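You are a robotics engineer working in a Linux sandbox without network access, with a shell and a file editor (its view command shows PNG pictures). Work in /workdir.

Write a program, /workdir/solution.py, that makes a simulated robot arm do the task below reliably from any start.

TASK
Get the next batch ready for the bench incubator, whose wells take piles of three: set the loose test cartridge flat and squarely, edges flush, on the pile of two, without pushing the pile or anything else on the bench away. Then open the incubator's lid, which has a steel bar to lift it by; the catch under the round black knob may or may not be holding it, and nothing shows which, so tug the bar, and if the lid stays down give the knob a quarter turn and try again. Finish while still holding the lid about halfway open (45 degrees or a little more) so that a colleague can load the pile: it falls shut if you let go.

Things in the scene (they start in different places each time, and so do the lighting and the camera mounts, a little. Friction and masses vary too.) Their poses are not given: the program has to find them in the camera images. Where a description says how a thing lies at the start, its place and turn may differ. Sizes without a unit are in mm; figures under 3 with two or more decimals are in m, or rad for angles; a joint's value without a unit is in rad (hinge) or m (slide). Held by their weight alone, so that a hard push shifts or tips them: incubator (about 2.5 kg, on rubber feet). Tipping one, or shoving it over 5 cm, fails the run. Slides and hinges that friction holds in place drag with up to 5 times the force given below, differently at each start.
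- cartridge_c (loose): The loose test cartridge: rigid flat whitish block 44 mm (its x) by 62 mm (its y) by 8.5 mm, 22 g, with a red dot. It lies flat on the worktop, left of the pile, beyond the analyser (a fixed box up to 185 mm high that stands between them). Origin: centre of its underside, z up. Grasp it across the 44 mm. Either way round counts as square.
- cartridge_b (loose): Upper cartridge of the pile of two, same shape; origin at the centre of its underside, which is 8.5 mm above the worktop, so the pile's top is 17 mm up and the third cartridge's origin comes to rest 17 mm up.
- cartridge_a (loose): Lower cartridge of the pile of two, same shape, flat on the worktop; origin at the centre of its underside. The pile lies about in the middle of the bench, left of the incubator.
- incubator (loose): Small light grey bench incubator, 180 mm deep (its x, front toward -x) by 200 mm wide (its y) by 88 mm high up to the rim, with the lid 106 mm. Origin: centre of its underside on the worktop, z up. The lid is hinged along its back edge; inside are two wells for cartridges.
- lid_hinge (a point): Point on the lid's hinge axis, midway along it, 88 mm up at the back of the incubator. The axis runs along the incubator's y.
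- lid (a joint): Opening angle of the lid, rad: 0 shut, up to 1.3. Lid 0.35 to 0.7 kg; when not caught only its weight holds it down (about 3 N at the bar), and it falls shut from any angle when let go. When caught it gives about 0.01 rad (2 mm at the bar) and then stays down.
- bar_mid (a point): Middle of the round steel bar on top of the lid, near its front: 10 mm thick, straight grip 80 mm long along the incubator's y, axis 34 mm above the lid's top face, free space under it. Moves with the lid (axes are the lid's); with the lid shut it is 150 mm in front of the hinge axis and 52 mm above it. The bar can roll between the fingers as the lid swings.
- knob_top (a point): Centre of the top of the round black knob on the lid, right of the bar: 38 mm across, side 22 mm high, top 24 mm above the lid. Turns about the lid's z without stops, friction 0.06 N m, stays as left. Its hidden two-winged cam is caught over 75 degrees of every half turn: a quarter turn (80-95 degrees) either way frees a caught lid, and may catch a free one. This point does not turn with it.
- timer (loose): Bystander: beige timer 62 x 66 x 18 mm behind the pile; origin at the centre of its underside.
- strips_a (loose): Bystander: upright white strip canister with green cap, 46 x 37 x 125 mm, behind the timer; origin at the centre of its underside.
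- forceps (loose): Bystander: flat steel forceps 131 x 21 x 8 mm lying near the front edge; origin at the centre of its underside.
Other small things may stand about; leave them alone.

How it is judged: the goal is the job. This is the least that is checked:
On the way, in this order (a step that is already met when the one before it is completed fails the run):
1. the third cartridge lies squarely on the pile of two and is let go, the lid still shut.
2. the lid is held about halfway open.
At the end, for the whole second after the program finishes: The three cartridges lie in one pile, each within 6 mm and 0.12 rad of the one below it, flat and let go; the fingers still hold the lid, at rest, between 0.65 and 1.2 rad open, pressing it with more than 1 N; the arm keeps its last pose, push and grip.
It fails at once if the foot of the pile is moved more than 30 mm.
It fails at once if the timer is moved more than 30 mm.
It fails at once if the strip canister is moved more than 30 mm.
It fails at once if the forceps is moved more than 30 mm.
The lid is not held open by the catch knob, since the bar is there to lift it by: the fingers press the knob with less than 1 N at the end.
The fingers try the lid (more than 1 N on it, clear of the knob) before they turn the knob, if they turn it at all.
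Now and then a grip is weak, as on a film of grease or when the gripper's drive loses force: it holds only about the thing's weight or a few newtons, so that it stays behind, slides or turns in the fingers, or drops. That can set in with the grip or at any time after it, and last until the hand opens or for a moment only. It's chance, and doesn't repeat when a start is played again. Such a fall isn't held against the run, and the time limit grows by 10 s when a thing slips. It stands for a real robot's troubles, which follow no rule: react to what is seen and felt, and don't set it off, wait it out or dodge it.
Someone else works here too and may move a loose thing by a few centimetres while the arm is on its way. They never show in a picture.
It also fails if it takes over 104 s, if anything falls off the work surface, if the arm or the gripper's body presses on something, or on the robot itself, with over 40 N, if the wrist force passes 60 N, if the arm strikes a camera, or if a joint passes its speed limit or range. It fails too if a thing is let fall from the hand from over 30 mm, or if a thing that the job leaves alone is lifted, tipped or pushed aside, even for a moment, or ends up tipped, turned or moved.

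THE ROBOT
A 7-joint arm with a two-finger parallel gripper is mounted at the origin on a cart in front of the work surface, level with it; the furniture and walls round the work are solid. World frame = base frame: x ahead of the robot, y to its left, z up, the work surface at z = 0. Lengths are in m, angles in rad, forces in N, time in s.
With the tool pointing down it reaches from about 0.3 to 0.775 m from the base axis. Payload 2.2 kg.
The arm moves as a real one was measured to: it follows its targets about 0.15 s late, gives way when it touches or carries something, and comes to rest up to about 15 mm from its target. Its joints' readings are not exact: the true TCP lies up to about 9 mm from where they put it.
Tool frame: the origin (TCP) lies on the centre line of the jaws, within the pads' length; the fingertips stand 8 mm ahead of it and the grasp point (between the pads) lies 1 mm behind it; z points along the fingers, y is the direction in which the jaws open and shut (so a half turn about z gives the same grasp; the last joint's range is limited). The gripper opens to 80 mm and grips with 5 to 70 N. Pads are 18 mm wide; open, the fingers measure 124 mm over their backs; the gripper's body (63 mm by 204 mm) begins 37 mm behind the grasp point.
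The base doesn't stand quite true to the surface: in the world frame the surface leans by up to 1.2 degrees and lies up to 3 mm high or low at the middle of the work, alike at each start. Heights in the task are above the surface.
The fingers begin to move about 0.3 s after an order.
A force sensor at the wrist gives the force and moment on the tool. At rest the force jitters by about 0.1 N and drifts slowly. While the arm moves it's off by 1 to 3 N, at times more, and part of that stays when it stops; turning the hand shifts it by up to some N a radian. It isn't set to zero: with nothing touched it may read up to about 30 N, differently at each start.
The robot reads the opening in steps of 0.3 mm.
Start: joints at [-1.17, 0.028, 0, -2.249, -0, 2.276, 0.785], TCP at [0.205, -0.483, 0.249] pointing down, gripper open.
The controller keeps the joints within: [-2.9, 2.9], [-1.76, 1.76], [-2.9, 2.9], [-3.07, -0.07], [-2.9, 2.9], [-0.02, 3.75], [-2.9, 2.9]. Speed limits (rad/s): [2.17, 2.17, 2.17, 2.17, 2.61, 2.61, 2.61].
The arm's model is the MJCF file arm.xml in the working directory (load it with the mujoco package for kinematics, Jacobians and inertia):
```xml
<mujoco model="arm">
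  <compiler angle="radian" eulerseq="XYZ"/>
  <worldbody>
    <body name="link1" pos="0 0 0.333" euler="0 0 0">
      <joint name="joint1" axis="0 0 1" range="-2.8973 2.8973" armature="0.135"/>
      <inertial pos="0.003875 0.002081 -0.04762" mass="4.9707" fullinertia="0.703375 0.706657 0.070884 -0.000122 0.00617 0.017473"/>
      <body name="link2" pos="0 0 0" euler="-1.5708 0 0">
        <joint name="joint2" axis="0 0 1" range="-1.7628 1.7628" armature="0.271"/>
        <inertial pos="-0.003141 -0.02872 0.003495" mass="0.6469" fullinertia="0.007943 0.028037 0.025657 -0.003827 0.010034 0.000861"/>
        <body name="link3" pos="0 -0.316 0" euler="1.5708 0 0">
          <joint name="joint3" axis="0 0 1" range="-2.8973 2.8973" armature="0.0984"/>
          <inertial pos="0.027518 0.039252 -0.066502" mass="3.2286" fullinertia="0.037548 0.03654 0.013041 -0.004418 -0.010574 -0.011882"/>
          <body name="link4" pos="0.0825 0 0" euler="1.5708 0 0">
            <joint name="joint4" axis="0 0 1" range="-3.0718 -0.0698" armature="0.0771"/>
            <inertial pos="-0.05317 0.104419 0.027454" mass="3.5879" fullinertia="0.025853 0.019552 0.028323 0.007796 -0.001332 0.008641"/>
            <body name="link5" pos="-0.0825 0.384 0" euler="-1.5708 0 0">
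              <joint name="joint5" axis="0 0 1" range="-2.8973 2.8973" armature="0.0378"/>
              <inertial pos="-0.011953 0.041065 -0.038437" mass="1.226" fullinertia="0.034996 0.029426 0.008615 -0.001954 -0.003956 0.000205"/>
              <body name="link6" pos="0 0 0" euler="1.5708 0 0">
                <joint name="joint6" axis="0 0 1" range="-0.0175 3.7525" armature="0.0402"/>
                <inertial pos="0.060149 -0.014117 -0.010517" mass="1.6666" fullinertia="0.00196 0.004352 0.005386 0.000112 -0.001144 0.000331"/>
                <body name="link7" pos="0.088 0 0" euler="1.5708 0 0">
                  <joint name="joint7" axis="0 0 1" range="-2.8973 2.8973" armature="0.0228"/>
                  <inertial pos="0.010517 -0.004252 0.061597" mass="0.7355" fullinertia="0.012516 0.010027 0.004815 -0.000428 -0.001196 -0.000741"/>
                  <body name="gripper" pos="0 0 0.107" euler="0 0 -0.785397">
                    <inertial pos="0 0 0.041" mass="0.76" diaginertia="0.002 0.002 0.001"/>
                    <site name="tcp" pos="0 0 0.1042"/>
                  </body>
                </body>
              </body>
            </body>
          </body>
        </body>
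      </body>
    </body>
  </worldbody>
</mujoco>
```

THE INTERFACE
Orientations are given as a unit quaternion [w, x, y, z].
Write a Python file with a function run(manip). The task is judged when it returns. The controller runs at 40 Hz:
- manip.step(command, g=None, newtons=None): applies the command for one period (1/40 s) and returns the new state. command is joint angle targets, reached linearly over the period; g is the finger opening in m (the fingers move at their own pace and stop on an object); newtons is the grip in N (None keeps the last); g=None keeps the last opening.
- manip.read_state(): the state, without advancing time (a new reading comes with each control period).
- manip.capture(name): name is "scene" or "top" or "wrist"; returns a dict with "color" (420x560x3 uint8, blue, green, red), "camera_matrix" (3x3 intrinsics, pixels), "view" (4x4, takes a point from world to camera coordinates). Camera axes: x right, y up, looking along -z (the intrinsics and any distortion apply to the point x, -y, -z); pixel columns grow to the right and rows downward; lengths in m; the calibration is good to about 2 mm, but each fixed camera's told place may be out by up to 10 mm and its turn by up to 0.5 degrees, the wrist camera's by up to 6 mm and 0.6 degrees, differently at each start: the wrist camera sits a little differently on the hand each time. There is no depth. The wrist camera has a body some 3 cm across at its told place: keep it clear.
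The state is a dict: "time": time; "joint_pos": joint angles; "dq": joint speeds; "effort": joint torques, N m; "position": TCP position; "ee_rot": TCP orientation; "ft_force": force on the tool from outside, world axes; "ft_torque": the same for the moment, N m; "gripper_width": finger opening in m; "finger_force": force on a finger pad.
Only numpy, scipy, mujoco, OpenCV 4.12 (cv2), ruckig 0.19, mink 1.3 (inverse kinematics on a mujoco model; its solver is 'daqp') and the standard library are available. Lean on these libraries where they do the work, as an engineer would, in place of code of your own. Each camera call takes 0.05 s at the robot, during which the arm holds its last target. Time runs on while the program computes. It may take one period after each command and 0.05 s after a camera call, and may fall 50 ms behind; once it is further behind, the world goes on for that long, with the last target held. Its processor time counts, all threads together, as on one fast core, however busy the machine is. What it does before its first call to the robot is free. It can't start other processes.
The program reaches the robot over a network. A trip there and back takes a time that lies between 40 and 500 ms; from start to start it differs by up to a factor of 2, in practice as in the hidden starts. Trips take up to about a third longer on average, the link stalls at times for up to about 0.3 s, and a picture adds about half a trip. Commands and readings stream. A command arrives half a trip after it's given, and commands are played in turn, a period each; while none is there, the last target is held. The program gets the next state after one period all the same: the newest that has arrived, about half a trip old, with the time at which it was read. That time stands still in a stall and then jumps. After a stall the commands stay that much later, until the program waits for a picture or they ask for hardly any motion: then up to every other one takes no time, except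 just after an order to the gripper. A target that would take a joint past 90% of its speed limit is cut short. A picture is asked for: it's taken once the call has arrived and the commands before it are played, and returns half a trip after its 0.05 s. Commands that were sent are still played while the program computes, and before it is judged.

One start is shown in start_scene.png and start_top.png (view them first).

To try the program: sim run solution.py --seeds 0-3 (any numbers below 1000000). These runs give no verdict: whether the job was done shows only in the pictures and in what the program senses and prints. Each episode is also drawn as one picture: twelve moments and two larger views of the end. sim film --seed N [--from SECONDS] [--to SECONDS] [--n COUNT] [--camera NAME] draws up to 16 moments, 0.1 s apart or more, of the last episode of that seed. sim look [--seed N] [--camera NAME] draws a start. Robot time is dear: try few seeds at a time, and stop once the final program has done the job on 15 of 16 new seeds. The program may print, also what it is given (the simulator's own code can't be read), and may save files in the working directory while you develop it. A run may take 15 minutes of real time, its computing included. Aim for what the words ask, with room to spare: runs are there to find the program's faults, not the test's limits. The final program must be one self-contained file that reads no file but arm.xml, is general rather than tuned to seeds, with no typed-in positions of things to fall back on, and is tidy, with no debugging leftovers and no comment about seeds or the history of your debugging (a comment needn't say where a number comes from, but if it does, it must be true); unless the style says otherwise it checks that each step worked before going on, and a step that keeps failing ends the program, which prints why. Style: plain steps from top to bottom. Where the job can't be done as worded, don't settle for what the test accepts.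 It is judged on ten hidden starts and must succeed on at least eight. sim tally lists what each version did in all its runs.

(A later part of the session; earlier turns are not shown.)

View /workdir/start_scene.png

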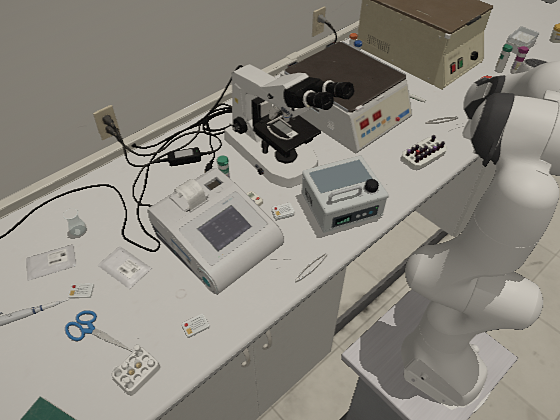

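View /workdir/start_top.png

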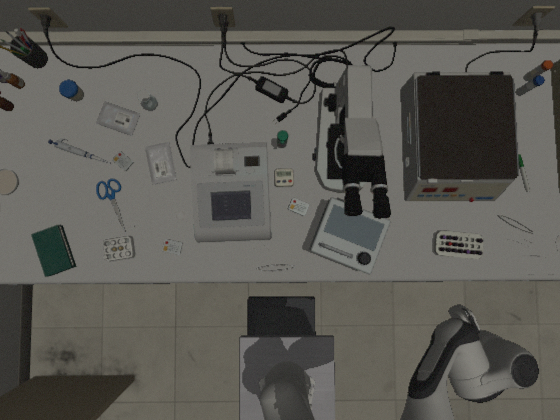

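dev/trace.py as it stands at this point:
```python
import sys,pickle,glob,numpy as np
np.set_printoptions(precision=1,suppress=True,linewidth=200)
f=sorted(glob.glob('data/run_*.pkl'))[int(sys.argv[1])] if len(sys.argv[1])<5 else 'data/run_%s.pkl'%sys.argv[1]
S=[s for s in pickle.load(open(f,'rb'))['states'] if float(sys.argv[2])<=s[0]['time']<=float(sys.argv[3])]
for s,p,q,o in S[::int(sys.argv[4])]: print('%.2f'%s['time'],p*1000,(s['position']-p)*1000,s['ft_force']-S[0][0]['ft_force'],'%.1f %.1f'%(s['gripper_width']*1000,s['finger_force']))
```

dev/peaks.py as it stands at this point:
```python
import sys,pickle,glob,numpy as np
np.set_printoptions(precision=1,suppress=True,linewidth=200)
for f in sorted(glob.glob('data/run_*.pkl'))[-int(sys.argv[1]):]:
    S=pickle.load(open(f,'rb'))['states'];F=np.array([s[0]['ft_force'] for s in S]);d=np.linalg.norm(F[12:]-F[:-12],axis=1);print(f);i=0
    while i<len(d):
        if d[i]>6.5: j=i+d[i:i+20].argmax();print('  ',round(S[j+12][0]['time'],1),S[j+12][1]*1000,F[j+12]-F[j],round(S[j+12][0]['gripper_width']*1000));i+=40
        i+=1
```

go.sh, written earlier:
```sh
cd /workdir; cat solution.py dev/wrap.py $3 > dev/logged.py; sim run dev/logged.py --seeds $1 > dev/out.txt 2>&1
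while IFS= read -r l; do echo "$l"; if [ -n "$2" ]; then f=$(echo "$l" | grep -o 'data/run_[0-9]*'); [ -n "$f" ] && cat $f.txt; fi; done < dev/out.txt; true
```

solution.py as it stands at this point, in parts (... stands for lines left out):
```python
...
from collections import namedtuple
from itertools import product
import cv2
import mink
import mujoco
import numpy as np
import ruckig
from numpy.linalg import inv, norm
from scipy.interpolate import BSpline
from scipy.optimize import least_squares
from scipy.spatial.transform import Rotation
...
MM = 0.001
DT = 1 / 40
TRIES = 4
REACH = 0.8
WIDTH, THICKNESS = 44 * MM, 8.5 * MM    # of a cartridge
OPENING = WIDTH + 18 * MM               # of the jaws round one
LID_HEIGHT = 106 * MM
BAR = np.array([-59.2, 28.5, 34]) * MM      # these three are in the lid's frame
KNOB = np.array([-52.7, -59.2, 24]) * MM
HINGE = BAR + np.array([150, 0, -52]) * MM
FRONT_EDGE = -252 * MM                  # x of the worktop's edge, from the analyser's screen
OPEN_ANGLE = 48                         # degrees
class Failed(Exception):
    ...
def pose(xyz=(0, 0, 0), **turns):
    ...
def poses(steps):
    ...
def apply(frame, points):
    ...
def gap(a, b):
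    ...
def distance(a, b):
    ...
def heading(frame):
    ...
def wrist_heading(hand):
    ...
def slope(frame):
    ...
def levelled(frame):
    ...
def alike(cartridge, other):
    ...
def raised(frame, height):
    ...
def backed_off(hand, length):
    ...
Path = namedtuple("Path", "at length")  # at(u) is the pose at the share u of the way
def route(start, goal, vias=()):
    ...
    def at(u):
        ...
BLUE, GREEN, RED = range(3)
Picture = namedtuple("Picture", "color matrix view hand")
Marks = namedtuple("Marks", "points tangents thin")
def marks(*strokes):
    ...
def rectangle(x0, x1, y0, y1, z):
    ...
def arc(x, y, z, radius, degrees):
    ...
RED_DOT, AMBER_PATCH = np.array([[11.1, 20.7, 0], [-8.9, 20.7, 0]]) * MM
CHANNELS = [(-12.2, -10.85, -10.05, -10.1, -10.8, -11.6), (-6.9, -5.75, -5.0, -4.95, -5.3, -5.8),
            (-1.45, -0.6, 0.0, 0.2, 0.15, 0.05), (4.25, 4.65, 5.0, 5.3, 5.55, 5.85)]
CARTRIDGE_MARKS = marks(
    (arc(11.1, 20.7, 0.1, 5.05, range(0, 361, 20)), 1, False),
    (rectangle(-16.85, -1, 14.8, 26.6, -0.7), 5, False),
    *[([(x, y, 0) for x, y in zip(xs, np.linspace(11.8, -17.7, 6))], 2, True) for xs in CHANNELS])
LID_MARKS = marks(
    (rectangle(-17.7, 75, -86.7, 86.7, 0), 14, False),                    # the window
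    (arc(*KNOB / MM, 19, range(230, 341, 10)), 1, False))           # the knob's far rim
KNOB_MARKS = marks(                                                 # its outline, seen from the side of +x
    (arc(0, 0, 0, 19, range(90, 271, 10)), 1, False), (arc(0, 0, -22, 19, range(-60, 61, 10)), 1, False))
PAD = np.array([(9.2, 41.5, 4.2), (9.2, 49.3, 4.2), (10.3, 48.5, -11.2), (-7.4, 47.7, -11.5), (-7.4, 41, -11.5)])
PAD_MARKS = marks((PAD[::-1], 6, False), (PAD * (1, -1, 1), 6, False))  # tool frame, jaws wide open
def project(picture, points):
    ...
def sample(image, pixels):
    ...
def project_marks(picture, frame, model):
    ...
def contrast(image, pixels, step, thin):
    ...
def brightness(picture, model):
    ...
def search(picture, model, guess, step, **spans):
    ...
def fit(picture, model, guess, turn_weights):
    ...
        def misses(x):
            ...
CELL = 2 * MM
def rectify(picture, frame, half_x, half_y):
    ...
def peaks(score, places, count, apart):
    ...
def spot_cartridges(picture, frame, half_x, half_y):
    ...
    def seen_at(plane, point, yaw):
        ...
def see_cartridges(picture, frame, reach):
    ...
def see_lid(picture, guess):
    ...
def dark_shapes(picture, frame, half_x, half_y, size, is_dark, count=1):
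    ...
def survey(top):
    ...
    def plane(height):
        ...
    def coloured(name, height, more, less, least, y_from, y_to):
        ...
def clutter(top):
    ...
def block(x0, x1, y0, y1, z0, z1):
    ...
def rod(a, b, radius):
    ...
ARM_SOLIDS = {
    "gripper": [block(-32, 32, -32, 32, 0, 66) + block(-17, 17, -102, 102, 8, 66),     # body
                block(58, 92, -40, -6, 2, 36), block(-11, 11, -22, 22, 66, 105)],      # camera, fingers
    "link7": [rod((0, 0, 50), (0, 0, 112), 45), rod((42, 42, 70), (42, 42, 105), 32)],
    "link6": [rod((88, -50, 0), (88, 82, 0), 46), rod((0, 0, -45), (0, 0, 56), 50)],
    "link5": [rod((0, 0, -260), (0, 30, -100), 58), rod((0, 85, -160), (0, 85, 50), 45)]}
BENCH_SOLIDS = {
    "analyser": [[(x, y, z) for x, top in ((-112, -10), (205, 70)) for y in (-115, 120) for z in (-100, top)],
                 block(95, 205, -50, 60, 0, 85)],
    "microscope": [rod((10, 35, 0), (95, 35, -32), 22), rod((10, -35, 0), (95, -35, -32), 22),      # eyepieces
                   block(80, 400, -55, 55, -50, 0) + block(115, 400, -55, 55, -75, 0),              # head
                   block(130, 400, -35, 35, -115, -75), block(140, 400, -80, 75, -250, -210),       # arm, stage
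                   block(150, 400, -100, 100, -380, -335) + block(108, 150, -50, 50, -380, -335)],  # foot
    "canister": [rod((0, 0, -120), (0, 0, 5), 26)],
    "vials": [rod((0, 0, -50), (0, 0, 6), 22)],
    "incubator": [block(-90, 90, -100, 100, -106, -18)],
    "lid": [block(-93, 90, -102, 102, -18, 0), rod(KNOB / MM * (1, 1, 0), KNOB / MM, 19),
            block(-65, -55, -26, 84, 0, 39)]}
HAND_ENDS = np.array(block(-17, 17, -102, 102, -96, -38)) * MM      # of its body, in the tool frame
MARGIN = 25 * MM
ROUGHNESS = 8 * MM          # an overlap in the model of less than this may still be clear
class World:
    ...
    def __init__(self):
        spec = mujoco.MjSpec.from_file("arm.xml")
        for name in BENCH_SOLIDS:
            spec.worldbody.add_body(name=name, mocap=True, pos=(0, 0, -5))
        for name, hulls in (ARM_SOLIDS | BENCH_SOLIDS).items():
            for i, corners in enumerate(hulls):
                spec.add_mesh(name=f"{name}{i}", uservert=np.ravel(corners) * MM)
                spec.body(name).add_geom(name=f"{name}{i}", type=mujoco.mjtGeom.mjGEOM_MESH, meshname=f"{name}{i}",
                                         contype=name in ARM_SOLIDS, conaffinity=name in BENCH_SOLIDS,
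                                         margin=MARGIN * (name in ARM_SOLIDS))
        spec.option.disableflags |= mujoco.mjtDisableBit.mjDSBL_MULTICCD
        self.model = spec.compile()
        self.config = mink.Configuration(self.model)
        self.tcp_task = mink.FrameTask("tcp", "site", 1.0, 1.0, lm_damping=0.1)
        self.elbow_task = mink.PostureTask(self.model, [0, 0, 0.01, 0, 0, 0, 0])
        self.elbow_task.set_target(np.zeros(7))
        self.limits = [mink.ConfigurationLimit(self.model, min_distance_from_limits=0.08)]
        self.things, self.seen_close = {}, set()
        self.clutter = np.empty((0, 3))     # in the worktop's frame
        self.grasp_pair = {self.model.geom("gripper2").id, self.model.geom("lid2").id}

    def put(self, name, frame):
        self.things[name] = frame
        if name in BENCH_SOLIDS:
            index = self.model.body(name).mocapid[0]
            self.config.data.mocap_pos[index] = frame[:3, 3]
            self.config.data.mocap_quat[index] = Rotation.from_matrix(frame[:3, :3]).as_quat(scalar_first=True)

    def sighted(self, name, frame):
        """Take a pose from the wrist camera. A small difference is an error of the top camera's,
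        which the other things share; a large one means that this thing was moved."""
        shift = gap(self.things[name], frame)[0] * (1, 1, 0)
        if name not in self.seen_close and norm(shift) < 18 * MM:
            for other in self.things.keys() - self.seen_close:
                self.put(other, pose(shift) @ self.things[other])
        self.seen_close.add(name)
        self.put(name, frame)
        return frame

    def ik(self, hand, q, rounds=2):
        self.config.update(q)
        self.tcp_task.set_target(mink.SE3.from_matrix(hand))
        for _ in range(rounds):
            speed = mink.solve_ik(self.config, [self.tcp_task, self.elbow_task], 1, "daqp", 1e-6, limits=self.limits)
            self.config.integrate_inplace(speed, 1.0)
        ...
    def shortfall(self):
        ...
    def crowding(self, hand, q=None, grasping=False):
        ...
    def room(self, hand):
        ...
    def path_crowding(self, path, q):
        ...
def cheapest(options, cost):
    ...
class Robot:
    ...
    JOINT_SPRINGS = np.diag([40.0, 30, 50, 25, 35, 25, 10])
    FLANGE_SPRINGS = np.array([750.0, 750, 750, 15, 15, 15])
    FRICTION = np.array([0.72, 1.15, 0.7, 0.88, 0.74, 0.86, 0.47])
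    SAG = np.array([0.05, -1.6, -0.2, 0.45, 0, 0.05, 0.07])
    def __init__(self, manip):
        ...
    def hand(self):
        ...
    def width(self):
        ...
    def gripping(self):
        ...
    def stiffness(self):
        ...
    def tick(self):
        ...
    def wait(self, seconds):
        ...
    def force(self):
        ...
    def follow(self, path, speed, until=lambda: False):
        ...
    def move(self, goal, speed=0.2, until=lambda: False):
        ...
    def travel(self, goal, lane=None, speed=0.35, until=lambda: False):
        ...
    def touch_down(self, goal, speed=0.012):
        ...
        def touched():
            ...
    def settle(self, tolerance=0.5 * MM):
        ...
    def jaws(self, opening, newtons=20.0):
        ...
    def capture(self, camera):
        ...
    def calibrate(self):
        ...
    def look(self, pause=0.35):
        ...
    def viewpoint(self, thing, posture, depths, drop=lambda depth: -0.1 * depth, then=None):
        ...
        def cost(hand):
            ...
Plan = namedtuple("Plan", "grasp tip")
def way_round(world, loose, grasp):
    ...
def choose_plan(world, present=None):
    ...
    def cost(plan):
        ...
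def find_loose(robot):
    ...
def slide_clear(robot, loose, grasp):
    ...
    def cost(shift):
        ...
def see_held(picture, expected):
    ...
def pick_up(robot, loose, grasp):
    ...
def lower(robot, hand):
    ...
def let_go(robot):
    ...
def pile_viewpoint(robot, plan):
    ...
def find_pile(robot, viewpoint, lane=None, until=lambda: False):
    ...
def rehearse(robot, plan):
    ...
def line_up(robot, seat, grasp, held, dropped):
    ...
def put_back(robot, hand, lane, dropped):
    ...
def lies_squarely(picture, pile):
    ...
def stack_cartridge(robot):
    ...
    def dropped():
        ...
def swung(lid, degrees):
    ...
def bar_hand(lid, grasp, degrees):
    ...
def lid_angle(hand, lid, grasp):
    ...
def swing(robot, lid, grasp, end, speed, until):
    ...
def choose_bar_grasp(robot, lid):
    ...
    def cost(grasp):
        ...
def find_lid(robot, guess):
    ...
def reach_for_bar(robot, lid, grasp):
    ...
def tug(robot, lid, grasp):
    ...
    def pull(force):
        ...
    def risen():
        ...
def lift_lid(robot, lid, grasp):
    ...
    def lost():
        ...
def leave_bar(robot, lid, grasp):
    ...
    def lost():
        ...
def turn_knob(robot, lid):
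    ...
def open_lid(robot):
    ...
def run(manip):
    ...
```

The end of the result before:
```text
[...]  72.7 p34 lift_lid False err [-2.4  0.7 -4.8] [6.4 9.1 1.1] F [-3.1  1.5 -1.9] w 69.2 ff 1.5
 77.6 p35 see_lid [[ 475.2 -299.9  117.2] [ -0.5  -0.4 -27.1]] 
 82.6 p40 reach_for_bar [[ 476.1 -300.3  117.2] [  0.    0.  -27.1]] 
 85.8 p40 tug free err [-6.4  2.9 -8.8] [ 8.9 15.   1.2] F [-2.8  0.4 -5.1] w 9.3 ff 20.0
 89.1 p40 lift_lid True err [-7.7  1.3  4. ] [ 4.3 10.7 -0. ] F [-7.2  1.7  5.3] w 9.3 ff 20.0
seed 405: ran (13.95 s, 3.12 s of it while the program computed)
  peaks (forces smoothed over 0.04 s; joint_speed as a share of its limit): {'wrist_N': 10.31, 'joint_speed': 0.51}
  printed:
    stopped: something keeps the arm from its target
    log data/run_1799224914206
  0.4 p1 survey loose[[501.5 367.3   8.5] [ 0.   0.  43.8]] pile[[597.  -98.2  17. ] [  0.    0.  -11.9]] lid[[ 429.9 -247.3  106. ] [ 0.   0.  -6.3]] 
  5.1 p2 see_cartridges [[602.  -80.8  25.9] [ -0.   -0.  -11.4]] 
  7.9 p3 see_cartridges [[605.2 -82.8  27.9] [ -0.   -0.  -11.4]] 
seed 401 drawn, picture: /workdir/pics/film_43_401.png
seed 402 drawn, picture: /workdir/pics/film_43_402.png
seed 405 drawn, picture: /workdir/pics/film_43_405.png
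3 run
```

```bash
cd /workdir && cat data/run_1799224914206.txt; python3 dev/trace.py 1799224914206 8 14 6; python3 - <<'E'
import pickle,numpy as np
np.set_printoptions(precision=2,suppress=True,linewidth=200)
S=pickle.load(open('data/run_1799224914206.pkl','rb'))['states']
for s,p,q,o in S[::25]: print('%.2f'%s['time'],p,q,s['joint_pos']-q)
E
```

View /workdir/pics/film_43_405.png

```text
  0.2 p0 calibrate  [[-2.7  0.3 -1.1] [-0.  -0.2  0.7]]
  0.4 p1 survey loose[[501.5 367.3   8.5] [ 0.   0.  43.8]] pile[[597.  -98.2  17. ] [  0.    0.  -11.9]] lid[[ 429.9 -247.3  106. ] [ 0.   0.  -6.3]] 
  0.4 p1 choose_plan [[0.  0.  2.7] [180.  12.  90.]] [[-2.2  0.   4.4] [  0. -12.   0.]] 
  4.5 p1 travel False 
  5.1 p2 see_cartridges [[602.  -80.8  25.9] [ -0.   -0.  -11.4]] 
  5.1 p2 choose_plan [[-0. -8.  1.] [180.   0.  90.]] [[-2.2  0.   4.4] [  0. -12.   0.]] 
  7.3 p2 travel False 
  7.9 p3 see_cartridges [[605.2 -82.8  27.9] [ -0.   -0.  -11.4]] 
  7.9 p3 choose_plan [[-0. -8.  1.] [180.   0.  90.]] [[-2.2  0.   4.4] [  0. -12.   0.]] 
8.53 [539.6 -54.1 171.7] [-1.1  1.   2.1] [0. 0. 0.] 61.9 0.0
8.68 [541.3 -55.1 169.2] [-2.7  2.   4.6] [-0.1 -0.2 -0.1] 61.9 0.0
8.83 [549.6 -60.  157.1] [-11.1   6.8  16.6] [-0.1 -0.3  0.2] 61.9 0.0
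8.98 [562.7 -67.6 137.3] [-23.2  14.   33.9] [-0.6  0.6  0.4] 61.9 0.0
9.12 [575.9 -75.3 116. ] [-31.2  17.6  46.3] [-0.2  1.5  0.8] 61.9 0.0
9.28 [588.1 -82.5  94.1] [-32.5  15.6  49.7] [ 0.4 -0.4  0.3] 61.9 0.0
9.43 [597.7 -88.1  72. ] [-28.6  12.3  48.2] [ 1.5 -0.9 -0.6] 61.9 0.0
9.57 [601.1 -90.1  58. ] [-19.    7.1  38.9] [ 0.  -0.1  0.1] 61.9 0.0
9.73 [601.2 -90.2  55.3] [-7.8  4.  18.3] [0.3 5.8 1.5] 61.9 0.0
9.87 [601.2 -90.2  55.3] [-2.6  5.7  3. ] [-0.2  5.2 -0.4] 61.9 0.0
10.03 [601.2 -90.2  55.3] [ 0.2  6.3 -2.8] [-1.   4.9 -0.5] 61.9 0.0
10.18 [601.2 -90.2  55.3] [ 0.3  6.4 -2.8] [-0.7  4.9 -0.6] 61.9 0.0
10.57 [601.2 -90.2  55.3] [ 0.3  6.5 -2.8] [-0.6  4.9 -0.7] 61.9 0.0
10.73 [601.2 -90.2  55.3] [ 0.2  6.4 -2.5] [ 0.4  9.  -2.9] 61.9 0.0
10.89 [601.2 -90.2  55.3] [-0.5  6.5 -1.5] [ 0.1  8.7 -3. ] 61.9 0.0
11.28 [601.2 -90.2  55.3] [-0.6  6.5 -1.2] [-0.1  8.9 -2.4] 61.9 0.0
11.46 [601.2 -90.2  55.3] [-0.3  6.9 -1.1] [ 0.1  9.5 -2.9] 61.9 0.0
11.60 [601.2 -90.2  55.3] [ 0.3  7.4 -0.7] [ 0.   9.6 -2.8] 61.9 0.0
11.99 [601.2 -90.2  55.3] [ 0.3  7.5 -0.7] [-0.   9.9 -2.9] 61.9 0.0
12.14 [601.2 -90.2  55.3] [ 0.4  7.5 -0.7] [ 0.1 10.1 -3.1] 61.9 0.0
12.29 [601.2 -90.2  55.3] [ 0.7  7.7 -0.5] [ 0.2  9.7 -2.8] 61.9 0.0
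1.70 [ 0.2  -0.48  0.25] [-1.17  0.03  0.   -2.25 -0.    2.28  0.79] [-0. -0.  0.  0.  0.  0.  0.]
2.33 [ 0.26 -0.42  0.23] [-1.   -0.03  0.   -2.36 -0.11  2.31  0.64] [-0.13  0.05  0.    0.09  0.08 -0.03  0.11]
2.95 [ 0.36 -0.3   0.21] [-0.64 -0.06  0.   -2.5  -0.35  2.44  0.46] [-0.16  0.01  0.01  0.05  0.13 -0.08  0.11]
3.58 [ 0.46 -0.18  0.18] [-0.34  0.03  0.   -2.5  -0.69  2.65  0.36] [-0.13 -0.06  0.01 -0.02  0.19 -0.11  0.08]
4.19 [ 0.55 -0.07  0.16] [-0.19  0.21 -0.   -2.36 -1.12  2.89  0.34] [-0.05 -0.11  0.01 -0.09  0.21 -0.11  0.04]
4.81 [ 0.56 -0.07  0.16] [-0.18  0.23 -0.   -2.35 -1.16  2.91  0.34] [-0.    0.    0.01  0.   -0.01 -0.    0.03]
6.94 [ 0.54 -0.06  0.17] [-0.09  0.18  0.   -2.35 -0.66  2.68 -0.08] [-0.08  0.04  0.01 -0.   -0.37  0.2   0.31]
7.57 [ 0.54 -0.05  0.17] [-0.07  0.17  0.   -2.33 -0.58  2.6  -0.13] [-0.   -0.01  0.01 -0.01 -0.    0.    0.01]
9.07 [ 0.57 -0.07  0.12] [-0.13  0.35  0.   -2.25 -0.45  2.76 -0.3 ] [ 0.05 -0.16  0.   -0.08 -0.12 -0.13  0.15]
9.71 [ 0.6  -0.09  0.06] [-0.15  0.57  0.   -2.13 -0.04  2.91 -0.7 ] [-0.01 -0.07  0.   -0.04 -0.16 -0.04  0.15]
10.57 [ 0.6  -0.09  0.06] [-0.15  0.57  0.   -2.13 -0.04  2.91 -0.7 ] [ 0.    0.01  0.   -0.   -0.01  0.   -0.  ]
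11.47 [ 0.6  -0.09  0.06] [-0.15  0.57  0.   -2.13 -0.04  2.91 -0.7 ] [ 0.01  0.    0.01  0.    0.   -0.01 -0.  ]
12.35 [ 0.6  -0.09  0.06] [-0.15  0.57  0.   -2.13 -0.04  2.91 -0.7 ] [ 0.01  0.    0.01 -0.    0.01  0.   -0.  ]
```

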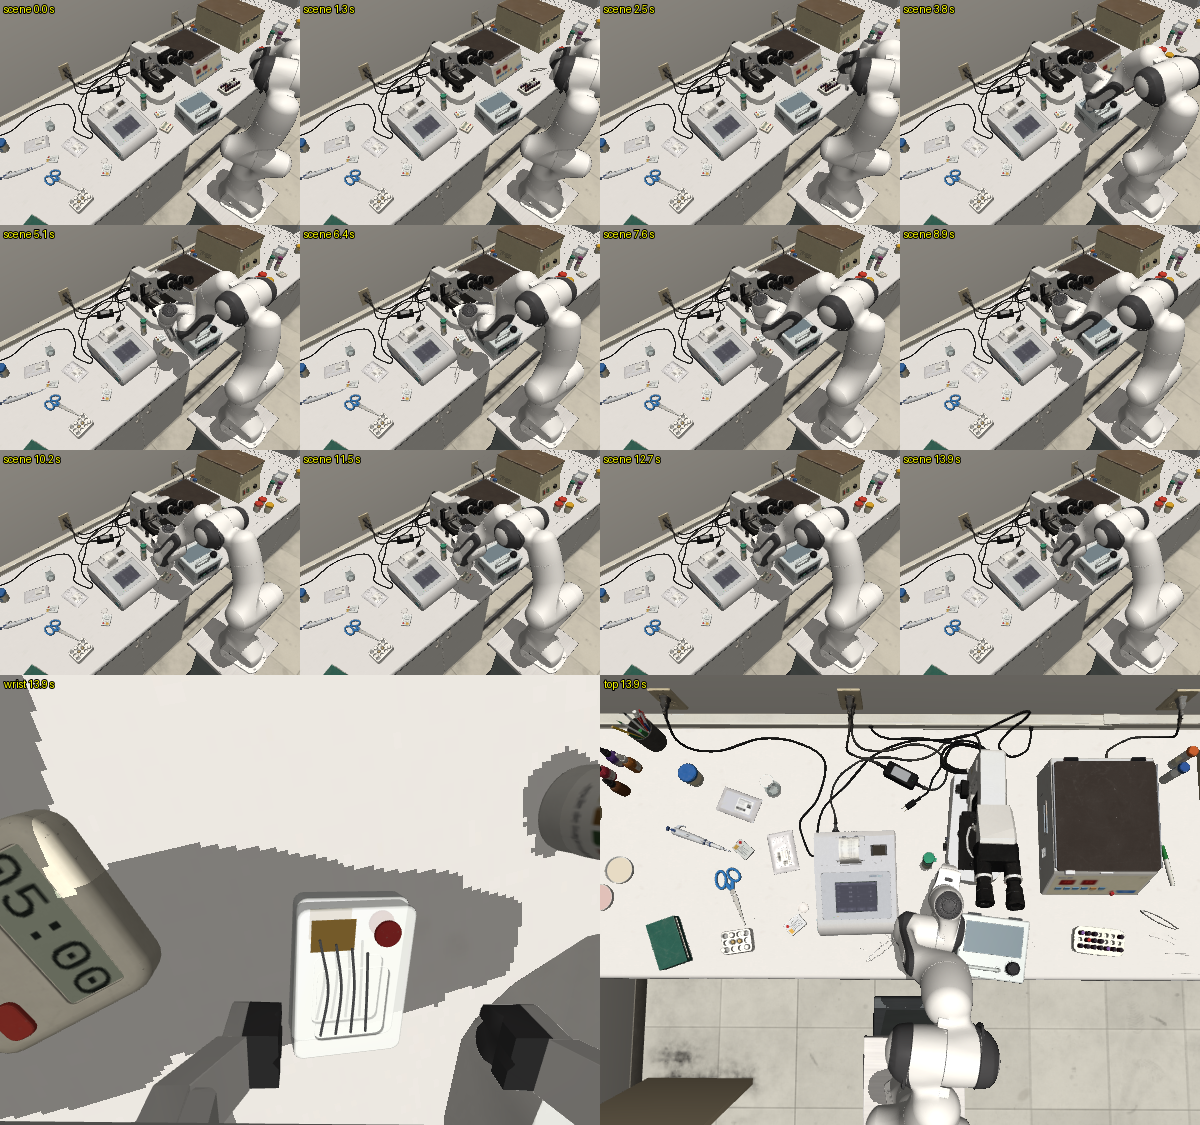

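```bash
cd /workdir && python3 - <<'E'
s=open('solution.py').read()
def rep(a,b,n=1):
    global s
    assert s.count(a)==n,(a,s.count(a));s=s.replace(a,b)
a=s.index('    def sighted');b=s.index('    def ik(')
s=s[:a]+'''    def sighted(self, name, frame):
        """Take a pose from the wrist camera. The first one shows the top camera's error, which all
        the things share, unless the difference is so large that this thing must have been moved."""
        shift = gap(self.things[name], frame)[0] * (1, 1, 0)
        if not self.aligned and norm(shift) < 32 * MM:
            for other in self.things:
                self.put(other, pose(shift) @ self.things[other])
        self.aligned = True
        self.put(name, frame)
        return frame

'''+s[b:]
rep("self.things, self.seen_close = {}, set()","self.things, self.aligned = {}, False")
open('solution.py','w').write(s)
E
F="travel\|jaws\|rehearse\|calib\|see_held"; bash dev/go.sh 405,406,407,408 v | grep -v "$F"
```

```text
seed 405: ran (70.97 s, 3.03 s of it while the program computed)
  peaks (forces smoothed over 0.04 s; joint_speed as a share of its limit): {'wrist_N': 11.94, 'joint_speed': 0.64}
  printed:
    the cartridge lies 0.8 mm and 0.7 degrees off the pile
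    the lid is caught; turning the knob
    holding the lid at 48 degrees
    log data/run_1799225093396
  0.4 p1 survey loose[[501.5 367.3   8.5] [ 0.   0.  43.8]] pile[[597.  -98.2  17. ] [  0.    0.  -11.9]] lid[[ 429.9 -247.3  106. ] [ 0.   0.  -6.3]] 
  0.4 p1 choose_plan [[0.  0.  2.7] [180.  12.  90.]] [[-2.2  0.   4.4] [  0. -12.   0.]] 
  5.9 p2 see_cartridges [[602.  -80.7  26.1] [ -0.   -0.  -11.4]] 
  5.9 p2 choose_plan [[0.  0.  2.7] [180.  12.  90.]] [[-2.2  0.   4.4] [  0. -12.   0.]] 
  8.1 p3 settle  err [ 1.9  0.7 -2.7] [ 4.3 -3.4 -1. ] F [ 0.9 11.8  3.5] w 61.9 ff 0.0 trim [ 0.1 -1.6 -0.2  0.5  0.   0.1  0.1]
  8.1 p3 see_cartridges [[602.4 -81.2  26.4] [ -0.   -0.1 -11.6]] 
 12.4 p4 see_cartridges [[514.  382.9  11.5] [ 0.   0.  42.4]] 
 16.3 p8 settle  err [0.5 0.6 0.5] [ 1.  -1.4  1.1] F [ 1.   0.7 -0.2] w 61.9 ff 0.0 trim [-0.1 -2.1 -0.4  0.9 -0.   0.1  0.1]
 16.3 p8 see_cartridges [[510.1 386.4  13.6] [-0. -0. 43.]] 
 18.2 p10 settle  err [-0.6 -0.1  0.1] [-1.2  0.5 -0.1] F [ 0.  -0.1  0.1] w 61.9 ff 0.0 trim [-0.2 -2.1 -0.4  0.4 -0.  -0.1  0. ]
 19.4 p10 touch_down False err [-1.1 -0.7  0.4] [-2.9  2.1  1.4] F [-0.3 -0.1 -0. ] w 61.9 ff 0.0
 21.5 p11 pick_up [[ 1.1 -0.2  2.6] [-170.   -0.   90.]] 
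 26.6 p12 see_cartridges [[602.4 -80.6  26.9] [ -0.   -0.  -11.5]] 
 29.8 p14 settle  err [-0.2 -0.3 -0.1] [0.2 1.5 0.1] F [-0.8 -0.3  0.1] w 43.6 ff 12.5 trim [-0.2 -2.1 -0.4  0.4 -0.  -0.1  0. ]
 31.4 p14 touch_down False err [-1.3 -0.   0.9] [-0.9  3.7 -0.2] F [-0.2  0.3  0.1] w 43.6 ff 12.5
 32.7 p14 touch_down True err [-0.6 -0.2  2.5] [-1.9  1.8  0.3] F [-0.  -0.3  1.5] w 43.6 ff 12.5
 35.8 p15 see_cartridges [[601.7 -80.2  35.7] [ -0.   -0.  -10.8]] 
 38.5 p16 see_lid [[ 435.3 -238.3  116. ] [-1.6 -0.2 -6.3]] 
 38.5 p16 choose_bar_grasp [[-58.9   9.   32.1] [169.7 -14.8  92.7]] 
 43.1 p20 settle  err [-1.   0.5 -0.8] [0.1 1.3 0.3] F [ 0.4 -0.1  0.1] w 36.0 ff 0.0 trim [ 0.2 -1.4 -0.1  0.3  0.1  0.1  0.1]
 43.1 p20 reach_for_bar [[ 432.9 -238.   116. ] [ 0.   0.  -6.3]] 
 45.9 p20 tug caught err [-3.6  0.7 -8.5] [-1.9 10.5  0.3] F [  1.3  -1.7 -11.9] w 9.3 ff 20.0
 53.6 p25 settle  err [ 0.9 -0.5  2. ] [-0.7 -0.8  0.1] F [-0.8  0.4  0. ] w 59.9 ff 0.0 trim [ 0.2 -1.9 -0.2  1.  -0.   0.1  0.1]
 58.2 p25 turn_knob None 
 63.5 p30 settle  err [ 0.8 -0.5  0.5] [-1.4 -1.8  1. ] F [ 0.8 -0.2  0.1] w 36.0 ff 0.0 trim [ 0.2 -2.  -0.3  0.9  0.   0.2  0. ]
 63.5 p30 reach_for_bar [[ 432.4 -237.9  116. ] [ 0.   0.  -6.3]] 
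 66.2 p30 tug free err [-2.9  0.  -6.5] [-2.5  5.  -0. ] F [-1.5 -1.8 -5.8] w 9.3 ff 20.0
 69.5 p30 lift_lid True err [-5.2 -0.7  3. ] [-0.6  3.8  0.7] F [-5.5 -1.1  3.5] w 9.3 ff 20.0
seed 406: ran (69.77 s, 0.94 s of it while the program computed)
  peaks (forces smoothed over 0.04 s; joint_speed as a share of its limit): {'wrist_N': 13.84, 'joint_speed': 0.58}
  printed:
    the cartridge lies 0.1 mm and 0.4 degrees off the pile
    the lid is caught; turning the knob
    holding the lid at 48 degrees
    log data/run_1799225096871
  0.5 p1 survey loose[[529.  431.8   8.5] [0.  0.  8.1]] pile[[479. -32.  17.] [0.  0.  3.8]] lid[[ 443.  -307.6  106. ] [  0.    0.  -19.4]] 
  0.5 p1 choose_plan [[0.  0.  2.7] [180. -12.  90.]] [[0. 0. 0.] [0. 0. 0.]] 
  4.7 p2 see_cartridges [[483.2 -30.4  22.4] [0.  0.  5.2]] 
  4.7 p2 choose_plan [[0.  0.  2.7] [180. -12.  90.]] [[0. 0. 0.] [0. 0. 0.]] 
  6.6 p3 settle  err [ 1.   0.5 -0.9] [0.7 0.4 0.6] F [ 6.5 -9.1  3.4] w 61.9 ff 0.0 trim [ 0.1 -1.6 -0.2  0.5  0.   0.1  0.1]
  6.6 p3 see_cartridges [[483.3 -30.8  24. ] [-0.  -0.   5.2]] 
 10.4 p4 see_cartridges [[539.8 437.1  11.5] [0.  0.  5.8]] 
 13.6 p7 settle  err [-0.3 -0.6 -1. ] [-0.4  1.7 -0.3] F [ 0.  -0.1 -0.3] w 61.9 ff 0.0 trim [-0.4 -1.5 -0.4  0.5  0.1 -0.   0.1]
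 13.6 p7 see_cartridges [[537.1 438.4  13.5] [-0.  -0.   5.9]] 
 15.6 p9 settle  err [-0.4 -0.  -0.1] [-0.3  2.   0.4] F [ 0.2 -0.  -0.2] w 61.9 ff 0.0 trim [-0.3 -2.1 -0.4  0.4  0.1 -0.1  0.1]
 16.8 p9 touch_down False err [-1.1 -1.1  0.3] [-1.7  4.1  0.5] F [-0.1  0.4  0. ] w 61.9 ff 0.0
 18.8 p10 pick_up [[ 0.9 -0.4  2.3] [165.6   0.1  90.4]] 
 23.4 p11 see_cartridges [[483.4 -30.7  22.1] [-0.   0.   5.2]] 
 28.7 p16 settle  err [-0.6 -0.  -0.3] [-0.   0.7  0. ] F [-0.5 -0.2  0.1] w 43.3 ff 30.0 trim [ 0.1 -2.  -0.3  0.3 -0.   0.1  0.1]
 30.4 p16 touch_down True err [-1.2  0.1  3.5] [ 1.8  1.1 -0.8] F [-0.6 -0.1  2.4] w 43.3 ff 30.0
 33.6 p17 see_cartridges [[483.3 -30.6  30.9] [0.  0.  5.5]] 
 35.8 p18 see_lid [[ 443.6 -311.2  116.6] [ -1.5  -0.8 -18.4]] 
 35.8 p18 choose_bar_grasp [[-58.9  28.5  32. ] [170.   0.  90.]] 
 41.0 p23 settle  err [ 0.5 -0.4  1.5] [-1.3 -2.5  0.6] F [-0.   0.4  0.3] w 36.0 ff 0.0 trim [ 0.2 -1.7 -0.1  0.  -0.   0.1  0. ]
 41.0 p23 reach_for_bar [[ 445.  -311.7  116.6] [  0.    0.  -18.4]] 
 44.2 p23 tug caught err [-6.7  1.8 -9. ] [ 7.  14.7  0.4] F [  1.   -3.3 -13.5] w 9.3 ff 20.0
 51.9 p28 settle  err [ 0.7 -0.2  0.8] [-0.9 -1.5  0.6] F [-0.3  0.5  0.1] w 59.9 ff 0.0 trim [ 0.3 -1.8  0.1  0.8  0.   0.1  0. ]
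 56.5 p28 turn_knob None 
 62.0 p33 settle  err [-0.8  0.4  1. ] [ 0.1 -0.6 -0.2] F [-0.1 -0.3 -0.3] w 36.0 ff 0.0 trim [ 0.  -1.6 -0.1  0.6  0.   0.2  0. ]
 62.0 p33 reach_for_bar [[ 445.  -311.7  116.6] [  0.    0.  -18.4]] 
 65.0 p33 tug free err [-6.5  2.1 -8.1] [ 8.4 13.3  1.2] F [-2.9 -0.2 -4.5] w 9.3 ff 20.0
 68.3 p33 lift_lid True err [-7.4  0.8  4.1] [3.9 8.9 0.2] F [-6.4  1.2  5.5] w 9.3 ff 20.0
seed 407: ran (68.0 s, 1.03 s of it while the program computed)
  peaks (forces smoothed over 0.04 s; joint_speed as a share of its limit): {'wrist_N': 12.08, 'joint_speed': 0.57}
  printed:
    the cartridge lies 0.7 mm and 0.2 degrees off the pile
    the lid is caught; turning the knob
    holding the lid at 48 degrees
    log data/run_1799225090023
  0.5 p1 survey loose[[501.  389.    8.5] [ 0.   0.  -3.8]] pile[[497.9 -92.4  17. ] [ 0.   0.  24.3]] lid[[ 461.8 -278.7  106. ] [  0.    0.  -17.7]] 
  0.5 p1 choose_plan [[0.  8.  2.7] [180.  12.  90.]] [[0. 0. 0.] [0. 0. 0.]] 
  4.7 p2 see_cartridges [[496.2 -89.2  23.7] [ 0.   0.  24.3]] 
  4.7 p2 choose_plan [[0.  8.  2.7] [180.  12.  90.]] [[0. 0. 0.] [0. 0. 0.]] 
  6.4 p3 settle  err [ 1.6 -0.1 -2.3] [ 2.8 -1.2  0.3] F [-4.2  2.5  2. ] w 61.9 ff 0.0 trim [ 0.1 -1.6 -0.2  0.5  0.   0.1  0.1]
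  6.4 p3 see_cartridges [[494.  -86.5  24.8] [-0.  -0.  24.5]] 
 10.3 p4 see_cartridges [[501.5 394.5  11.4] [ 0.  -0.  -1.9]] 
 13.5 p7 settle  err [-0.4 -0.5  0.8] [ 0.5 -0.1  0.4] F [ 0.4 -0.5 -0.2] w 61.9 ff 0.0 trim [-0.4 -2.  -0.5  0.5  0.  -0.1  0. ]
 13.5 p7 see_cartridges [[500.1 396.4  13.5] [-0.  -0.1 -1.7]] 
 14.8 p8 settle  err [ 0.7  0.2 -0.2] [ 2.3 -1.7  0.1] F [ 0.6 -0.2 -0.2] w 61.9 ff 0.0 trim [-0.4 -2.  -0.5  0.5  0.  -0.1  0. ]
 16.0 p8 touch_down False err [-0.4 -0.7  0.2] [-0.5  1.   0.4] F [-0.1  0.2  0.1] w 61.9 ff 0.0
 18.1 p9 pick_up [[-6.6 -0.3  4.3] [-168.8   -0.    90.2]] 
 22.2 p10 see_cartridges [[496.3 -89.2  23.9] [ 0.   0.  24.2]] 
 27.1 p15 settle  err [-0.4 -0.   0.1] [ 0.1  0.2 -0.4] F [-1.2  0.4  0.1] w 43.3 ff 30.0 trim [ 0.1 -1.7 -0.2  0.5  0.1 -0.1  0. ]
 28.8 p15 touch_down True err [-0.2 -0.2  2.1] [-4.8  3.1 -0.3] F [-0.3  0.6  1.7] w 43.3 ff 30.0
 31.8 p16 see_cartridges [[496.7 -89.7  31.8] [ 0.   0.  24.4]] 
 34.4 p17 see_lid [[ 457.9 -281.1  117.6] [ -0.7  -0.4 -16.5]] 
 34.4 p17 choose_bar_grasp [[-58.9   8.5  32. ] [170.   0.  90.]] 
 39.6 p22 settle  err [-0.5  0.5  1.1] [-1.  -1.8  0.2] F [ 1.3 -0.   0.6] w 36.0 ff 0.0 trim [ 0.3 -1.7 -0.1  0.6 -0.1  0.2  0. ]
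 39.6 p22 reach_for_bar [[ 458.4 -281.2  117.6] [  0.    0.  -16.5]] 
 42.4 p22 tug caught err [-5.4  1.8 -8. ] [ 6.4 13.3  1.1] F [  0.3  -2.1 -12.1] w 9.3 ff 20.0
 50.0 p27 settle  err [ 1.  -0.4  1.9] [-0.4 -0.9 -0.2] F [ 0.5 -1.1 -0.4] w 59.9 ff 0.0 trim [ 0.3 -2.   0.   1.   0.   0.1  0.1]
 54.9 p27 turn_knob None 
 60.3 p32 settle  err [-0.7  0.4  1. ] [-0.5 -1.3 -0.2] F [-1.   0.8  0.5] w 36.0 ff 0.0 trim [ 0.  -1.7 -0.1  0.6  0.   0.2  0. ]
 60.3 p32 reach_for_bar [[ 457.9 -281.1  117.6] [  0.    0.  -16.5]] 
 63.2 p32 tug free err [-5.1  1.5 -7.5] [ 6.3 10.3  0.7] F [-1.4 -0.2 -4.6] w 9.3 ff 20.0
 66.5 p32 lift_lid True err [-6.7  0.1  4.2] [ 2.4  7.  -0.5] F [-6.   0.9  5.3] w 9.3 ff 20.0
seed 408: ran (58.66 s, 3.5 s of it while the program computed)
  peaks (forces smoothed over 0.04 s; joint_speed as a share of its limit): {'wrist_N': 15.74, 'joint_speed': 0.64}; upsets: ['cartridge_c was moved 26 mm at 10.5 s']
  printed:
    the hand has no room round the cartridge; sliding it clear
    the cartridge lies 0.7 mm and 0.2 degrees off the pile
    holding the lid at 48 degrees
    log data/run_1799225083581
  0.3 p1 survey loose[[402.  271.    8.5] [0.  0.  1.9]] pile[[ 556.9 -132.5   17. ] [  0.    0.  -13.8]] lid[[ 474.1 -312.3  106. ] [  0.    0.  -38.3]] 
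  0.3 p1 choose_plan [[ 0.  15.   4.6] [180.  32.  90.]] [[0. 0. 0.] [0. 0. 0.]] 
  6.6 p2 see_cartridges [[ 565.5 -115.5   25.9] [ -0.1  -0.1 -14.8]] 
  6.6 p2 choose_plan [[ 0.  15.   4.6] [180.  32.  90.]] [[0. 0. 0.] [0. 0. 0.]] 
  8.5 p3 settle  err [ 2.3  0.5 -3.1] [ 3.7 -4.9 -0.7] F [-5.3 11.1 -1.8] w 61.9 ff 0.0 trim [ 0.1 -1.6 -0.2  0.5  0.   0.1  0.1]
  8.5 p3 see_cartridges [[ 567.5 -118.7   25.8] [ -0.   -0.1 -15. ]] 
 12.1 p4 see_cartridges [[439.7 279.2  13.2] [-0.  -0.   1.9]] 
 15.5 p5 settle  err [ 1.2 -1.  -1.2] [ 0.5  3.4 -3.9] F [-0.1 -0.3 -0.1] w 12.1 ff 0.0 trim [ 0.1 -1.6 -0.2  0.5  0.   0.1  0.1]
 16.9 p5 touch_down True err [ 0.3 -1.6  4.4] [-0.4  5.  -3.9] F [-1.  -0.7  4.7] w 12.1 ff 2.4
 19.9 p5 slide_clear None 
 22.1 p6 see_cartridges [[439.6 357.6  11.1] [0.  0.  2.4]] 
 25.3 p9 settle  err [-0.7  0.4  0.7] [1.7 0.1 1.5] F [ 0.3  0.1 -0. ] w 61.9 ff 0.0 trim [-0.1 -1.8 -0.2  0.4  0.  -0.2 -0. ]
 25.3 p9 see_cartridges [[440.1 359.8  12.8] [-0.  -0.1  2.6]] 
 27.8 p12 settle  err [-0.1 -0.2  0.5] [-1.2  0.5 -0.5] F [-0.1  0.6 -0.3] w 61.9 ff 0.0 trim [-0.2 -2.  -0.5  0.4 -0.  -0.3  0. ]
 29.0 p12 touch_down False err [-0.3 -0.4  0.6] [-0.8 -0.  -0.1] F [-0.  -0.4  0.3] w 61.9 ff 0.0
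 31.0 p13 pick_up [[-9.6 -0.2 12.2] [-148.    -0.2   90.3]] 
 35.0 p14 see_cartridges [[ 566.2 -115.9   25.9] [ -0.   -0.  -14.9]] 
 39.0 p18 settle  err [-0.1  0.2  0.3] [0.3 0.9 0.3] F [ 0.3 -0.4  0. ] w 42.9 ff 30.0 trim [ 0.1 -1.8 -0.1  0.3 -0.1 -0.2 -0. ]
 40.7 p18 touch_down False err [-0.7  0.2  1.5] [0.7 1.2 1.2] F [-0.4 -0.   1.1] w 42.9 ff 30.0
 41.9 p18 touch_down True err [-0.7  0.1  4.3] [-0.7  0.6  1.5] F [-1.1  0.7  4. ] w 42.9 ff 30.0
 44.8 p19 see_cartridges [[ 566.7 -116.4   34.4] [ -0.   -0.1 -14.7]] 
 47.3 p20 see_lid [[ 484.6 -302.2  117.6] [ -0.2  -0.7 -40. ]] 
 47.3 p20 choose_bar_grasp [[-58.9   8.5  32. ] [170.   0.  90.]] 
 50.2 p22 settle  err [-0.4 -1.  -1.1] [0.1 4.7 2.2] F [-0.3 -0.4 -0.1] w 36.0 ff 0.0 trim [ 0.1 -1.8 -0.1  0.3 -0.1 -0.2 -0. ]
 50.2 p22 reach_for_bar [[ 485.  -302.5  117.6] [  0.   0. -40.]] 
 52.9 p22 tug free err [-4.7  2.5 -8.2] [ 6.6 16.5  1.2] F [ 0.2  0.9 -5.4] w 9.3 ff 20.0
 57.2 p22 lift_lid True err [-8.9  2.8  1.5] [ 6.6 18.9 -0.4] F [-5.3  2.   3.2] w 9.3 ff 20.0
seed 405 drawn, picture: /workdir/pics/film_47_405.png
seed 406 drawn, picture: /workdir/pics/film_47_406.png
seed 407 drawn, picture: /workdir/pics/film_47_407.png
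seed 408 drawn, picture: /workdir/pics/film_47_408.png
4 run
```

```bash
cd /workdir && python3 dev/trace.py 1799225093396 19.5 34.5 14; python3 dev/peaks.py 4; awk 'length>120{print FILENAME":"FNR": "length}' solution.py; python3 -m pyflakes solution.py 2>/dev/null
```

```text
19.50 [510.1 386.4  16.3] [-0.9 -0.5  0.6] [0. 0. 0.] 61.9 0.0
19.85 [510.1 386.4  16.3] [-0.7 -0.4  0.8] [0.1 0.1 0. ] 61.9 0.0
20.21 [510.1 386.4  16.3] [-0.7 -0.4  0.8] [ 0.   0.2 -0.1] 43.3 30.0
20.56 [510.1 386.4  21.3] [-0.7 -0.4 -4.2] [0.  0.2 0.1] 43.6 12.5
20.91 [510.1 386.4  36.3] [  0.5   0.5 -14. ] [0.7 0.3 0. ] 43.6 12.5
21.26 [510.1 386.4  36.3] [-0.6 -0.4  2.3] [0.2 0.2 0.5] 43.6 12.5
21.94 [509.9 386.4  56.9] [ -1.7  -1.4 -19.6] [ 0.4  0.5 -0.2] 43.6 12.5
22.28 [506.3 386.4 128.4] [  7.    2.4 -66.8] [ 0.7 -0.7 -0.6] 43.6 12.5
22.64 [491.8 386.4 200.6] [ 17.    3.2 -58.6] [ 0.  -0.6 -0.3] 43.6 12.5
22.99 [435.3 376.  230. ] [ 54.6  13.5 -17.8] [-1.4  0.8  2.1] 43.6 12.5
23.34 [413.  307.1 230. ] [16.5 66.7 -0.9] [ 0.4  3.  -1.3] 43.6 12.5
23.68 [412.  233.3 230. ] [ 4.4 62.9 -0.4] [-1.2 -0.6 -0.2] 43.6 12.5
24.02 [412.  159.5 230. ] [ 1.6 70.  -0.3] [ 0.7  0.9 -1.2] 43.6 12.5
24.39 [412.   85.7 230. ] [ 0.9 65.2  0.2] [-1.5 -0.2 -0. ] 43.6 12.5
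24.74 [416.6  12.2 230. ] [-5.6 64.6  1.1] [-0.8 -1.9  2. ] 43.6 12.5
25.09 [458.8 -44.6 230. ] [-43.5  48.6   2.8] [-1.1  1.8  0.6] 43.6 12.5
25.43 [531.  -49.5 222.3] [-78.9   0.9  16.8] [-0.9 -1.6 -0.6] 43.6 12.5
25.78 [562.5 -49.5 173.6] [-37.7   0.7  54.8] [-1.  -0.7  1.1] 43.6 12.5
26.14 [562.7 -49.5 168. ] [-4.5  1.   0.5] [-0.8  0.1 -0.6] 43.6 12.5
26.74 [563.1 -49.8 167.1] [ 1.1 -0.2 -1.6] [-0.4  0.1 -0. ] 43.6 12.5
27.10 [572.6 -57.9 141.6] [-8.3  7.4 23.6] [-0.9  0.3  0.8] 43.6 12.5
27.45 [584.1 -67.6 110.9] [-14.6   7.2  29.3] [-0.  -0.4  1.2] 43.6 12.5
27.77 [595.6 -77.2  80.2] [-14.3   8.   29.9] [-2.  -1.4  0.4] 43.6 12.5
28.15 [600.2 -81.1  67.9] [-6.9  1.5 10.1] [ 0.3 -0.7  0.7] 43.6 12.5
28.73 [600.2 -81.1  59.9] [-0.1 -0.8  7.1] [-0.4 -0.2 -0.2] 43.6 12.5
29.07 [600.3 -81.1  50.8] [-2.5  0.2  8.8] [-0.8  0.1  0.7] 43.6 12.5
29.43 [600.3 -81.1  50.8] [-0.7 -0.3 -0.5] [-0.3 -0.3 -0. ] 43.6 12.5
30.04 [600.3 -81.1  49.6] [-0.2 -0.3  1. ] [-0.4  0.1 -0.1] 43.6 12.5
30.40 [600.3 -81.1  46.5] [-0.4 -0.3  3.7] [-0.3  0.   0.1] 43.6 12.5
30.73 [600.3 -81.1  43.6] [-1.5  0.1  3.6] [-0.3  0.  -0.1] 43.6 12.5
31.03 [600.2 -81.1  41.3] [-1.5 -0.   3.2] [-0.5  0.3 -0.4] 43.6 12.5
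31.45 [600.2 -81.1  41.3] [-1.2 -0.   0.9] [-0.3  0.3 -0.1] 43.6 12.5
31.78 [600.2 -81.1  40.1] [-1.1 -0.1  2.3] [-0.4  0.3  0. ] 43.6 12.5
32.15 [600.2 -81.1  38. ] [-1.1 -0.   3.4] [-0.7 -0.1  1. ] 43.6 12.5
32.50 [600.2 -81.1  37.1] [-0.8 -0.1  2.9] [-0.2  0.1  1.5] 43.6 12.5
32.85 [600.2 -81.1  37.1] [-0.6 -0.2  2.5] [-0.7 -0.   1.8] 43.6 20.0
33.19 [600.2 -81.1  37.1] [-0.8 -0.2  2.2] [-0.8  0.   0.6] 48.4 0.0
33.54 [600.2 -81.1  37.7] [-1.  -0.1  0.5] [-0.3  0.   0.5] 55.0 0.0
33.89 [600.2 -81.1  60.4] [ -0.4  -0.2 -20.9] [-0.2  0.4 -0.4] 55.0 0.0
34.23 [598.8 -79.9  66.1] [ 2.7 -1.9 -2.4] [-0.1 -0.4  0.6] 55.0 0.0
data/run_1799225083581.pkl
   13.7 [416.7 279.2  79.5] [-4.7 -2.8 -4.6] 12
   21.2 [451.8 333.  128.5] [ 5.6 -0.1  5.2] 62
   32.1 [413.7 266.6 110. ] [-2.9 -5.3 -3. ] 43
   34.5 [ 534.2 -104.6   84.9] [ 6.4 -2.9 -0.6] 43
   46.3 [ 447.4 -286.8  224.4] [ 6.8 -4.4  0.7] 55
   51.0 [ 445.4 -258.2  149.6] [-12.5   8.7  10.9] 11
data/run_1799225090023.pkl
   8.1 [380.   73.7 110. ] [-5.6 -3.9 -2.7] 62
   9.2 [464.2 372.4 122.1] [2.5 3.7 5. ] 62
   33.2 [ 428.7 -269.7  200.8] [-0.  -8.2  0.7] 55
   40.8 [ 404.7 -256.4  150.5] [ 13.2  -4.6 -11.6] 9
   43.0 [ 404.4 -256.4  149.7] [-7.2  5.8 23.2] 9
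   50.9 [ 392.2 -321.4  132.6] [  5.3  -7.  -10.8] 37
data/run_1799225093396.pkl
   10.8 [380.  263.5 110. ] [-0.9  5.4 -5.2] 62
   11.8 [539.7 386.5 129.6] [ 3.8 -5.8 -1.4] 62
   37.0 [ 406.5 -109.6  230. ] [-6.   3.7 -1.7] 55
   44.3 [ 375.5 -222.6  148.5] [-7.5  1.5  7.1] 9
   46.5 [ 375.3 -222.6  148.1] [-5.3  3.9 22.4] 9
   54.6 [ 377.  -289.1  131. ] [  6.2  -5.5 -10.1] 37
   64.4 [ 374.8 -222.5  148.1] [-13.7   2.4   7.6] 10
data/run_1799225096871.pkl
   8.3 [380.  188.8  80. ] [2.  7.1 3.6] 62
   9.7 [561.9 416.8 125.5] [ 5.1 -4.6  0.8] 62
   19.9 [436.1 418.7 110. ] [-1.1  4.7  4.7] 43
   22.8 [513.4 -74.3  88.6] [ 5.2  4.4 -1.2] 43
   34.6 [ 436.2 -266.9  232.8] [-4.  -6.   0.3] 55
   42.2 [ 398.2 -266.1  148.7] [ 12.3  -8.1 -13.7] 9
   44.9 [ 398.2 -266.1  148.6] [-6.7  7.6 24.4] 9
   52.6 [ 375.5 -350.6  131.6] [-6.6  7.1 10.7] 38
   63.2 [ 398.4 -266.1  149.1] [ 15.6  -8.7 -16.2] 9
solution.py:344: 121
solution.py:678: 122
```

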